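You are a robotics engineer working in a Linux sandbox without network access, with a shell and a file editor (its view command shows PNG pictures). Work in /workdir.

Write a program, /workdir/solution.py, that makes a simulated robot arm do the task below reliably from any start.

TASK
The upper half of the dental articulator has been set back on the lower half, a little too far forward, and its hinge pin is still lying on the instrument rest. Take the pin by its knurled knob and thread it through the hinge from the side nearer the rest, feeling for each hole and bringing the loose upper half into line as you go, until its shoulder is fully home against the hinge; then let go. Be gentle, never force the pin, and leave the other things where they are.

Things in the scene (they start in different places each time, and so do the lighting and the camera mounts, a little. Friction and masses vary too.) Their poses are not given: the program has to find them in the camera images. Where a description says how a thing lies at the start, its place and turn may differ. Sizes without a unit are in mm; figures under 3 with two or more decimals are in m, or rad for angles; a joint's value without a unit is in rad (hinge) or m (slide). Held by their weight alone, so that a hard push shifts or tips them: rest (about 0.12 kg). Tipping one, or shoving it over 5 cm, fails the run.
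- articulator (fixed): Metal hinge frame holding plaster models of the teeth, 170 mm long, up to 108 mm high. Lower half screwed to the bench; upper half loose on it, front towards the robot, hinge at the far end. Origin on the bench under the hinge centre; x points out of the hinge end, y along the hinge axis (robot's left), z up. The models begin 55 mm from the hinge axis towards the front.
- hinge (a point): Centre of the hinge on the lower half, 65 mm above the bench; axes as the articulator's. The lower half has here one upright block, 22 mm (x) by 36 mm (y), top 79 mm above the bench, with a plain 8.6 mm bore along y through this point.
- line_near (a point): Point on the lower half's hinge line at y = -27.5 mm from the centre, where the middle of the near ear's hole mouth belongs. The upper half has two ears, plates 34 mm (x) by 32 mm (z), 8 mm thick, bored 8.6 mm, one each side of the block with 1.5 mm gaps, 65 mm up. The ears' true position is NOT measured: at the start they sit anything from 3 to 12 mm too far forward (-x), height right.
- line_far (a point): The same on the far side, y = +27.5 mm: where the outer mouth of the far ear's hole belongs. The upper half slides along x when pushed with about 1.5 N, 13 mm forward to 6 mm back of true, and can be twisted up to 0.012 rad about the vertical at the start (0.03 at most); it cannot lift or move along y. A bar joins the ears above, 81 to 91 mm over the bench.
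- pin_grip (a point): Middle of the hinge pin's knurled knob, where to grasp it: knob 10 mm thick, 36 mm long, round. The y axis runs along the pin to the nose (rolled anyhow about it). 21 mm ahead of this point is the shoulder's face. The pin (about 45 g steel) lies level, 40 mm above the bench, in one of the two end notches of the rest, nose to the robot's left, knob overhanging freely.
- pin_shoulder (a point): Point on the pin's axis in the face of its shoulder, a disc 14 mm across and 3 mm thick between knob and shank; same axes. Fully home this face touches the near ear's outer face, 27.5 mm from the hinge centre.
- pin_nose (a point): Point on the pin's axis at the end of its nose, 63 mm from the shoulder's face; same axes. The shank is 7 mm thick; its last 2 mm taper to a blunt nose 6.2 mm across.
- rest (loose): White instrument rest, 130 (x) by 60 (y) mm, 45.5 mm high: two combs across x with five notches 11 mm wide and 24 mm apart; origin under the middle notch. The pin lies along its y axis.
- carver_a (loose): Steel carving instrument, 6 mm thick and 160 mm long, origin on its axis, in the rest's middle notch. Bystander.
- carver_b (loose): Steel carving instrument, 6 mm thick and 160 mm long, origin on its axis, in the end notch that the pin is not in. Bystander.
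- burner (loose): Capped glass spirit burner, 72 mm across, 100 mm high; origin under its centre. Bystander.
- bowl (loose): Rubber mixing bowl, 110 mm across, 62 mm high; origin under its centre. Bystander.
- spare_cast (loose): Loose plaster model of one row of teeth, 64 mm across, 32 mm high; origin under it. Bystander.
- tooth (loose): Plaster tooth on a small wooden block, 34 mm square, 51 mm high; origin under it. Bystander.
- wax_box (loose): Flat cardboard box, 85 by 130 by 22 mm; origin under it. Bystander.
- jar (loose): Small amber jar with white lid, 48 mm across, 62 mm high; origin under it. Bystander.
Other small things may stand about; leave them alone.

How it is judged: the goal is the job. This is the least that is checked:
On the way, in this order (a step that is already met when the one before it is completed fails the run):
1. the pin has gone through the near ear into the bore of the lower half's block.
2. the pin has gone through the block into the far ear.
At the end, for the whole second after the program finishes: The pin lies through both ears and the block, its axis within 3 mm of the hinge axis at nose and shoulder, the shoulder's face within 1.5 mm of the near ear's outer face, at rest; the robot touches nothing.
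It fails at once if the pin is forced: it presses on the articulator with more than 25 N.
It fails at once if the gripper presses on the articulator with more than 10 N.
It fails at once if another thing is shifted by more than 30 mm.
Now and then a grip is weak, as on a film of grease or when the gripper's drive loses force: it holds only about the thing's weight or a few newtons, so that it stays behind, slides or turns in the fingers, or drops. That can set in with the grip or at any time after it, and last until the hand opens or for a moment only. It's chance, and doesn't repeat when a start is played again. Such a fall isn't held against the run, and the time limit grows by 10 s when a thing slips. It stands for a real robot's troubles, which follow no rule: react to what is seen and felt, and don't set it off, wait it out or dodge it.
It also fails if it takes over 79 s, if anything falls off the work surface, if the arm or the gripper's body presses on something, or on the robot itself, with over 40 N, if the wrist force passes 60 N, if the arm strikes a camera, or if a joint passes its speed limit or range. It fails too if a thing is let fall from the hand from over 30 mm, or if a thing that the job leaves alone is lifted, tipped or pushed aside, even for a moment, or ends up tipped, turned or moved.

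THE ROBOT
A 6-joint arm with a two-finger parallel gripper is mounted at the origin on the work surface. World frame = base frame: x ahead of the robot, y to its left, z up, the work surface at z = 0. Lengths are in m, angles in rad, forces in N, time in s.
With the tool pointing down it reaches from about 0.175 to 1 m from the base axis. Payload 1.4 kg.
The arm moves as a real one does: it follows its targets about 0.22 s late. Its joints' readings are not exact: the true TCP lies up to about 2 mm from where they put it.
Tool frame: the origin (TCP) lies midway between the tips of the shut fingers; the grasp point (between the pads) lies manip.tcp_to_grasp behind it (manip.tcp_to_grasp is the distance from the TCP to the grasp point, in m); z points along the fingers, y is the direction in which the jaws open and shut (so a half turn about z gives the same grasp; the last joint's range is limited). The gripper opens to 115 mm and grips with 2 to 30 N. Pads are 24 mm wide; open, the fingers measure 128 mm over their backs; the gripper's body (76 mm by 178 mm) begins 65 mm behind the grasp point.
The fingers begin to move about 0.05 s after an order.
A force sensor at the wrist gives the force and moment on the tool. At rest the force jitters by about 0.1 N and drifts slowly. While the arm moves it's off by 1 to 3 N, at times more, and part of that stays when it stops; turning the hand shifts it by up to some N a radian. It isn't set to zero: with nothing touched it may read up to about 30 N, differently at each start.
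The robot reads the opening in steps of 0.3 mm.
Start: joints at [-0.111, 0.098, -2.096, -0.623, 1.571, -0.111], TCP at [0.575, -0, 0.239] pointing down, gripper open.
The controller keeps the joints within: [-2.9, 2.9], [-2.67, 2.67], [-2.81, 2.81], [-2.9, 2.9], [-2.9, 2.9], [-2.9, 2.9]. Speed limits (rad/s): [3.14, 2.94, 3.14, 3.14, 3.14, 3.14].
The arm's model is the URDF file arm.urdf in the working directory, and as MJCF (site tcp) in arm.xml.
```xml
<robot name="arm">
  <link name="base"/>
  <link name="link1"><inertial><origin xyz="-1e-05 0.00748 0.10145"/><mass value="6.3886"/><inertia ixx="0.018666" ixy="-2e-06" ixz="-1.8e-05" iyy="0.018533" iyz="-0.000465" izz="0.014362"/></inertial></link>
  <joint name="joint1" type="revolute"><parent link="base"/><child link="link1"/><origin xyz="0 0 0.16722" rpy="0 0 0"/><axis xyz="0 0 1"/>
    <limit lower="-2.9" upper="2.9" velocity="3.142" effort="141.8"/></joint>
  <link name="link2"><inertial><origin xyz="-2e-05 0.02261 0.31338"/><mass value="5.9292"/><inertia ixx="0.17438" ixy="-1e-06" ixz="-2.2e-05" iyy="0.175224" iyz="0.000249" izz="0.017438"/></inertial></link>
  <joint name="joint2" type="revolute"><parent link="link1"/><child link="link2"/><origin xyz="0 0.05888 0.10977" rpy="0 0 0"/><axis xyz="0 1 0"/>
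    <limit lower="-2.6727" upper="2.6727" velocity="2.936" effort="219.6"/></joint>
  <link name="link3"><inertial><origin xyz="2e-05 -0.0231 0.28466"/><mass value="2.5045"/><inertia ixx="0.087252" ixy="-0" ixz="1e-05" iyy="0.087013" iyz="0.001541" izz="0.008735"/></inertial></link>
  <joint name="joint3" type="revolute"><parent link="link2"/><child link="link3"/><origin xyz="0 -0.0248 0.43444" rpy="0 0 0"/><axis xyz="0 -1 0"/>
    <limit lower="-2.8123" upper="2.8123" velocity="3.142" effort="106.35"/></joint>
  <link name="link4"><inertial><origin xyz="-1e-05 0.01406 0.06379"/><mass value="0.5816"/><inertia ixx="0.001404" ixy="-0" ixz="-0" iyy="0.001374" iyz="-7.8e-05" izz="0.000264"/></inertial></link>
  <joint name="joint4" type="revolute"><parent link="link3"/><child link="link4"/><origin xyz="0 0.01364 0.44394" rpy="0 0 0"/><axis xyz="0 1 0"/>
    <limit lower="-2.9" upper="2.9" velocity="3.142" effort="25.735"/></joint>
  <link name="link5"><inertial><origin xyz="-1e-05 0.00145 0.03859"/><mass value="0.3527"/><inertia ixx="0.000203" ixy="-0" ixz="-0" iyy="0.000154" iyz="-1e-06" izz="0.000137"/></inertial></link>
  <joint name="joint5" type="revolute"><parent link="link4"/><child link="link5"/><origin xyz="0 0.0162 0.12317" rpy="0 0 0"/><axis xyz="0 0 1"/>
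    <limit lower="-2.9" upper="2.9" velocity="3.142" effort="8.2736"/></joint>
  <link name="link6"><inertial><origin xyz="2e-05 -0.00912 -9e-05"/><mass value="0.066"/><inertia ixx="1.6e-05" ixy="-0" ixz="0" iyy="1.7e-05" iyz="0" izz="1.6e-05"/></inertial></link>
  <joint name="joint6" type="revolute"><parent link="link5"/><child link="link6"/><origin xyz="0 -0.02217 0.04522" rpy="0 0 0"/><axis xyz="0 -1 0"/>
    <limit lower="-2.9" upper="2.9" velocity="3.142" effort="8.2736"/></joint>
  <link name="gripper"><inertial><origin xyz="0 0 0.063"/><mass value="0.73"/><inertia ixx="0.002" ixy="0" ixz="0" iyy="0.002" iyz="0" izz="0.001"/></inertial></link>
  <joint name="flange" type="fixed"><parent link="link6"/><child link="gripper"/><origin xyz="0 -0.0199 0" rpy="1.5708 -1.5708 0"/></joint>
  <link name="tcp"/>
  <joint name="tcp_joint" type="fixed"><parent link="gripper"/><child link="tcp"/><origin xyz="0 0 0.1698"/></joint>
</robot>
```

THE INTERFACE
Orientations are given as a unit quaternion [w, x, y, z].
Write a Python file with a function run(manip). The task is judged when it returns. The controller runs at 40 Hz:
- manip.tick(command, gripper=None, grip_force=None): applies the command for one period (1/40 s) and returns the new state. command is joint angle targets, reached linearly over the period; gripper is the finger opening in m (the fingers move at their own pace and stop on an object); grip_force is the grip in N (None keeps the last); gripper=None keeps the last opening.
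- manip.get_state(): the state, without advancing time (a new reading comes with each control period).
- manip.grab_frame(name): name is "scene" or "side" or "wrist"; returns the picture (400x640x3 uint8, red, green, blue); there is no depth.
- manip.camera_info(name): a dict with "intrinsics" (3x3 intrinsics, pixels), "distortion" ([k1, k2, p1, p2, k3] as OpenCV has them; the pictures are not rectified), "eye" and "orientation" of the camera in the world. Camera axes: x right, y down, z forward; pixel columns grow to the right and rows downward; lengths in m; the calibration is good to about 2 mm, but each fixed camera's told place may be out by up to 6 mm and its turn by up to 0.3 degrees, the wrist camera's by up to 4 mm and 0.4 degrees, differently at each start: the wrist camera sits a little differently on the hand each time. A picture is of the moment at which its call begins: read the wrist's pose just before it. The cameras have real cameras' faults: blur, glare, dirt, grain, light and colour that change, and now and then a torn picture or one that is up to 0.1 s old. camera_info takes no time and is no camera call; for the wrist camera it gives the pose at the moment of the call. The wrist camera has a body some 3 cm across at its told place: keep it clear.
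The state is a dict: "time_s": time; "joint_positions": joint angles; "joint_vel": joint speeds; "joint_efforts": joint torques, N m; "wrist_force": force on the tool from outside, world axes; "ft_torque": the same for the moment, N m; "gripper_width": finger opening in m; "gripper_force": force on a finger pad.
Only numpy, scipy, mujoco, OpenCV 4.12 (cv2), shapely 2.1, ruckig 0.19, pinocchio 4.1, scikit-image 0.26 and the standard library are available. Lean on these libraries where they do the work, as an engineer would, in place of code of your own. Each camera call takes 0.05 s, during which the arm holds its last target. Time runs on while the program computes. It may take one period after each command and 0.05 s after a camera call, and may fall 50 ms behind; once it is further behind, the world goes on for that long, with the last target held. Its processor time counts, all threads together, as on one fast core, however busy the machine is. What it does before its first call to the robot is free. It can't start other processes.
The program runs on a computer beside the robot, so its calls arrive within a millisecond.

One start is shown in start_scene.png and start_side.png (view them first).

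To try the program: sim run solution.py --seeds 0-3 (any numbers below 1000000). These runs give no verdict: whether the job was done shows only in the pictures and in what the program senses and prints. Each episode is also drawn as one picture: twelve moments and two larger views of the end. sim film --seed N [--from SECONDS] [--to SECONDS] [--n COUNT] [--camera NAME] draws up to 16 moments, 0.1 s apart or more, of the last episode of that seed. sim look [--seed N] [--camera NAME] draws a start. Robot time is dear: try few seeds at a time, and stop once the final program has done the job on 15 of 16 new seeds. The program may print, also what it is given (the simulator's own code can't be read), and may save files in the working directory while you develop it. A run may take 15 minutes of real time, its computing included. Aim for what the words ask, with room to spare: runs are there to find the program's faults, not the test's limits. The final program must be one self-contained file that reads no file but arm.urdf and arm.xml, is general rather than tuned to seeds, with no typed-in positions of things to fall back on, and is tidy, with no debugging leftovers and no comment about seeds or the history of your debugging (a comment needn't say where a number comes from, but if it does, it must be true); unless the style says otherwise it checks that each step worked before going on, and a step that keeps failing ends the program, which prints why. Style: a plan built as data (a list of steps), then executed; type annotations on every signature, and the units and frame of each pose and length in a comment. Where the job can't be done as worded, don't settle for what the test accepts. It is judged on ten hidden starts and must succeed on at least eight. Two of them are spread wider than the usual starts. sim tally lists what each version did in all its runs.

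```bash
cd /workdir; ls -la; cat arm.xml; sim --help; nproc
```

View /workdir/start_scene.png

View /workdir/start_side.png

```text
total 728
drwxr-xr-x  3 agent agent   4096 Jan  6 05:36 .
drwxr-xr-x 23 root  root    4096 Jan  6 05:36 ..
-rw-r--r--  1 agent agent   3050 Jan  1  1970 arm.urdf
-rw-r--r--  1 agent agent   2087 Jan  1  1970 arm.xml
drwxr-xr-x  2 agent agent   4096 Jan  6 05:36 pics
-rw-r--r--  1 agent agent 340962 Jan  1  1970 start_scene.png
-rw-r--r--  1 agent agent 379720 Jan  1  1970 start_side.png
<mujoco model="arm">
  <compiler angle="radian" eulerseq="XYZ"/>
  <worldbody>
    <body name="link1" pos="0 0 0.16722" euler="0 0 0">
      <joint name="joint1" axis="0 0 1" range="-2.9 2.9" armature="4.1"/>
      <inertial pos="-1e-05 0.00748 0.10145" mass="6.3886" fullinertia="0.018666 0.018533 0.014362 -2e-06 -1.8e-05 -0.000465"/>
      <body name="link2" pos="0 0.05888 0.10977" euler="0 0 0">
        <joint name="joint2" axis="0 1 0" range="-2.6727 2.6727" armature="10.9"/>
        <inertial pos="-2e-05 0.02261 0.31338" mass="5.9292" fullinertia="0.17438 0.175224 0.017438 -1e-06 -2.2e-05 0.000249"/>
        <body name="link3" pos="0 -0.0248 0.43444" euler="0 0 0">
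          <joint name="joint3" axis="0 -1 0" range="-2.8123 2.8123" armature="3.72"/>
          <inertial pos="2e-05 -0.0231 0.28466" mass="2.5045" fullinertia="0.087252 0.087013 0.008735 -0 1e-05 0.001541"/>
          <body name="link4" pos="0 0.01364 0.44394" euler="0 0 0">
            <joint name="joint4" axis="0 1 0" range="-2.9 2.9" armature="0.237"/>
            <inertial pos="-1e-05 0.01406 0.06379" mass="0.5816" fullinertia="0.001404 0.001374 0.000264 -0 -0 -7.8e-05"/>
            <body name="link5" pos="0 0.0162 0.12317" euler="0 0 0">
              <joint name="joint5" axis="0 0 1" range="-2.9 2.9" armature="0.0234"/>
              <inertial pos="-1e-05 0.00145 0.03859" mass="0.3527" fullinertia="0.000203 0.000154 0.000137 -0 -0 -1e-06"/>
              <body name="link6" pos="0 -0.02217 0.04522" euler="0 0 0">
                <joint name="joint6" axis="0 -1 0" range="-2.9 2.9" armature="0.0195"/>
                <inertial pos="2e-05 -0.00912 -9e-05" mass="0.066" fullinertia="1.6e-05 1.7e-05 1.6e-05 -0 0 0"/>
                <body name="gripper" pos="0 -0.0199 0" euler="1.5708 -1.5708 0">
                  <inertial pos="0 0 0.063" mass="0.73" diaginertia="0.002 0.002 0.001"/>
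                  <site name="tcp" pos="0 0 0.1698"/>
                </body>
              </body>
            </body>
          </body>
        </body>
      </body>
    </body>
  </worldbody>
</mujoco>usage: sim [-h] {run,look,film,tally} ...

positional arguments:
  {run,look,film,tally}

options:
  -h, --help            show this help message and exit
4
```

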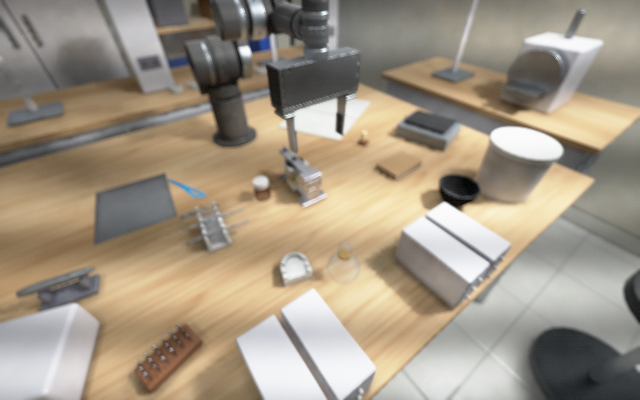

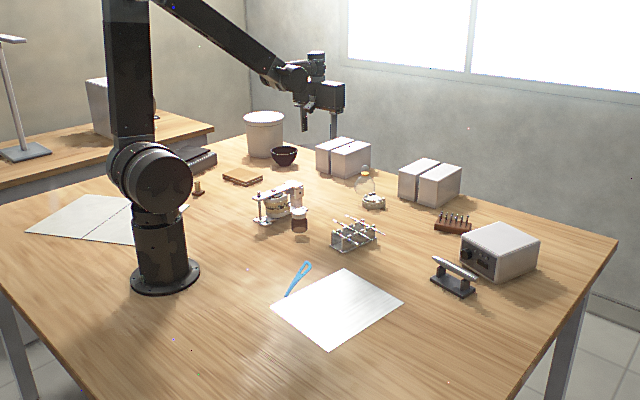

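```bash
cd /workdir; for c in run look film tally; do sim $c --help; done; sim look --seed 0 --camera wrist; sim look --seed 1; ls pics; python -c "import sys;print(sys.version)"; python -c "import matplotlib"
```

```text
usage: sim run [-h] [--seeds SEEDS] [--film] program

positional arguments:
  program

options:
  -h, --help     show this help message and exit
  --seeds SEEDS
  --film
usage: sim look [-h] [--seed SEED] [--camera CAMERA]

options:
  -h, --help       show this help message and exit
  --seed SEED
  --camera CAMERA
usage: sim film [-h] [--seed SEED] [--from START] [--to STOP] [--n N]
                [--camera CAMERA]

options:
  -h, --help       show this help message and exit
  --seed SEED
  --from START
  --to STOP
  --n N
  --camera CAMERA
usage: sim tally [-h] [program]

positional arguments:
  program

options:
  -h, --help  show this help message and exit
picture: /workdir/pics/look_1.png
picture: /workdir/pics/look_2.png
look_1.png
look_2.png
3.13.15 (main, Aug  5 2026, 12:25:43) [GCC 15.3.0]
Traceback (most recent call last):
  File "<string>", line 1, in <module>
    import matplotlib
ModuleNotFoundError: No module named 'matplotlib'
```

View /workdir/pics/look_1.png

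View /workdir/pics/look_2.png

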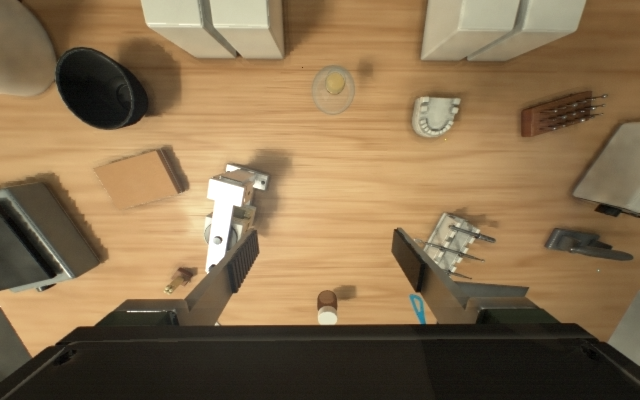

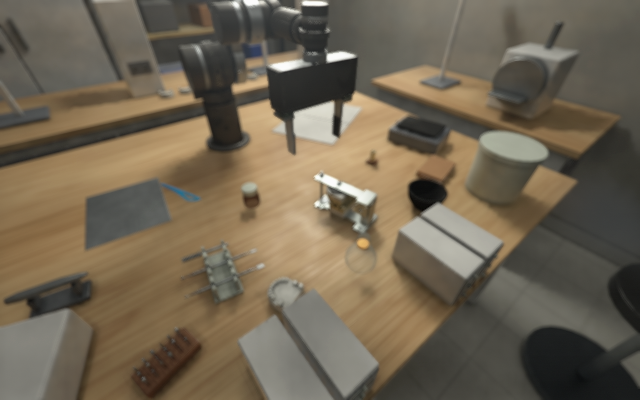

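```bash
cd /workdir; mkdir -p dev data; cat > dev/p0.py <<'E'
import numpy as np, cv2, mujoco, time
from scipy.spatial.transform import Rotation as R
def run(manip):
    np.set_printoptions(precision=4,suppress=True)
    s=manip.get_state(); print(s); print(manip.tcp_to_grasp, [a for a in dir(manip) if a[0]!='_'])
    m=mujoco.MjModel.from_xml_path('arm.xml'); d=mujoco.MjData(m); d.qpos[:]=s['joint_positions']; mujoco.mj_kinematics(m,d)
    p=d.site_xpos[0]; Rt=d.site_xmat[0].reshape(3,3); print(p,Rt)
    for n in ['scene','side','wrist']:
        c=manip.camera_info(n); print(n,c)
    Rc=R.from_quat(c['orientation'],scalar_first=True).as_matrix()
    print(Rt.T@(np.array(c['eye'])-p), Rt.T@Rc)
E
sim run dev/p0.py --seeds 0
for s in 1 2 3 4 5 6 7 8 9 10 11 12; do sim look --seed $s --camera wrist; done
python - <<'E'
import cv2,numpy as np,glob
f=sorted(glob.glob('pics/look_*.png'),key=lambda s:int(s.split('_')[1][:-4]))[2:]
im=[cv2.imread(x) for x in f]
cv2.imwrite('pics/m.png',np.vstack([np.hstack(im[i:i+3]) for i in range(0,12,3)]))
E
```

View /workdir/pics/m.png

```text
seed 0: ran (1.3 s)
  peaks (forces smoothed over 0.04 s; joint_speed as a share of its limit): {'wrist_N': 0.01, 'joint_speed': 0.0}
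  printed:
    {'time_s': 0.0, 'joint_positions': array([-0.1114,  0.0979, -2.0971, -0.6224,  1.5708, -0.1114]), 'joint_vel': array([ 0.0015, -0.001 , -0.0034, -0.0015, -0.0024,  0.0001]), 'joint_efforts': array([  0.0041, -21.0682,  14.1097,  -2.2873,  -0.0076,   0.003 ]), 'wrist_force': array([  4.7835,   9.2364, -15.4736]), 'ft_torque': array([ 0.1752, -0.1248, -0.0188]), 'gripper_force': 0.0, 'gripper_width': 0.115232}
    0.0115 ['IKError', 'camera_info', 'get_state', 'grab_frame', 'tcp_to_grasp', 'tick']
    [0.5743 0.0001 0.2377] [[ 1.      0.     -0.0018]
     [ 0.     -1.      0.0002]
     [-0.0018 -0.0002 -1.    ]]
    scene {'intrinsics': array([[276.8148,   0.    , 319.5   ],
           [  0.    , 276.8148, 199.5   ],
           [  0.    ,   0.    ,   1.    ]]), 'distortion': array([ 0.001 , -0.0002,  0.    ,  0.    ,  0.    ]), 'eye': array([ 1.0066, -0.3092,  0.5731]), 'orientation': array([-0.3543,  0.8169,  0.4182, -0.1795])}
    side {'intrinsics': array([[489.59,   0.  , 316.41],
           [  0.  , 489.59, 177.19],
           [  0.  ,   0.  ,   1.  ]]), 'distortion': array([0., 0., 0., 0., 0.]), 'eye': array([-0.4905, -1.0096,  0.6732]), 'orientation': array([-0.5089,  0.7648, -0.3262,  0.2229])}
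    wrist {'intrinsics': array([[193.4133,   0.    , 324.1267],
           [  0.    , 194.    , 198.7067],
           [  0.    ,   0.    ,   1.    ]]), 'distortion': array([0., 0., 0., 0., 0.]), 'eye': array([ 0.6564, -0.0002,  0.3867]), 'orientation': array([ 0.1083,  0.699 , -0.6985, -0.1084])}
    [ 0.0818  0.0003 -0.1492] [[ 0.0005 -0.9536 -0.3011]
     [ 1.      0.0005  0.    ]
     [ 0.0001 -0.3011  0.9536]]
1 run
picture: /workdir/pics/look_3.png
picture: /workdir/pics/look_4.png
picture: /workdir/pics/look_5.png
picture: /workdir/pics/look_6.png
picture: /workdir/pics/look_7.png
picture: /workdir/pics/look_8.png
picture: /workdir/pics/look_9.png
picture: /workdir/pics/look_10.png
picture: /workdir/pics/look_11.png
picture: /workdir/pics/look_12.png
picture: /workdir/pics/look_13.png
picture: /workdir/pics/look_14.png
```

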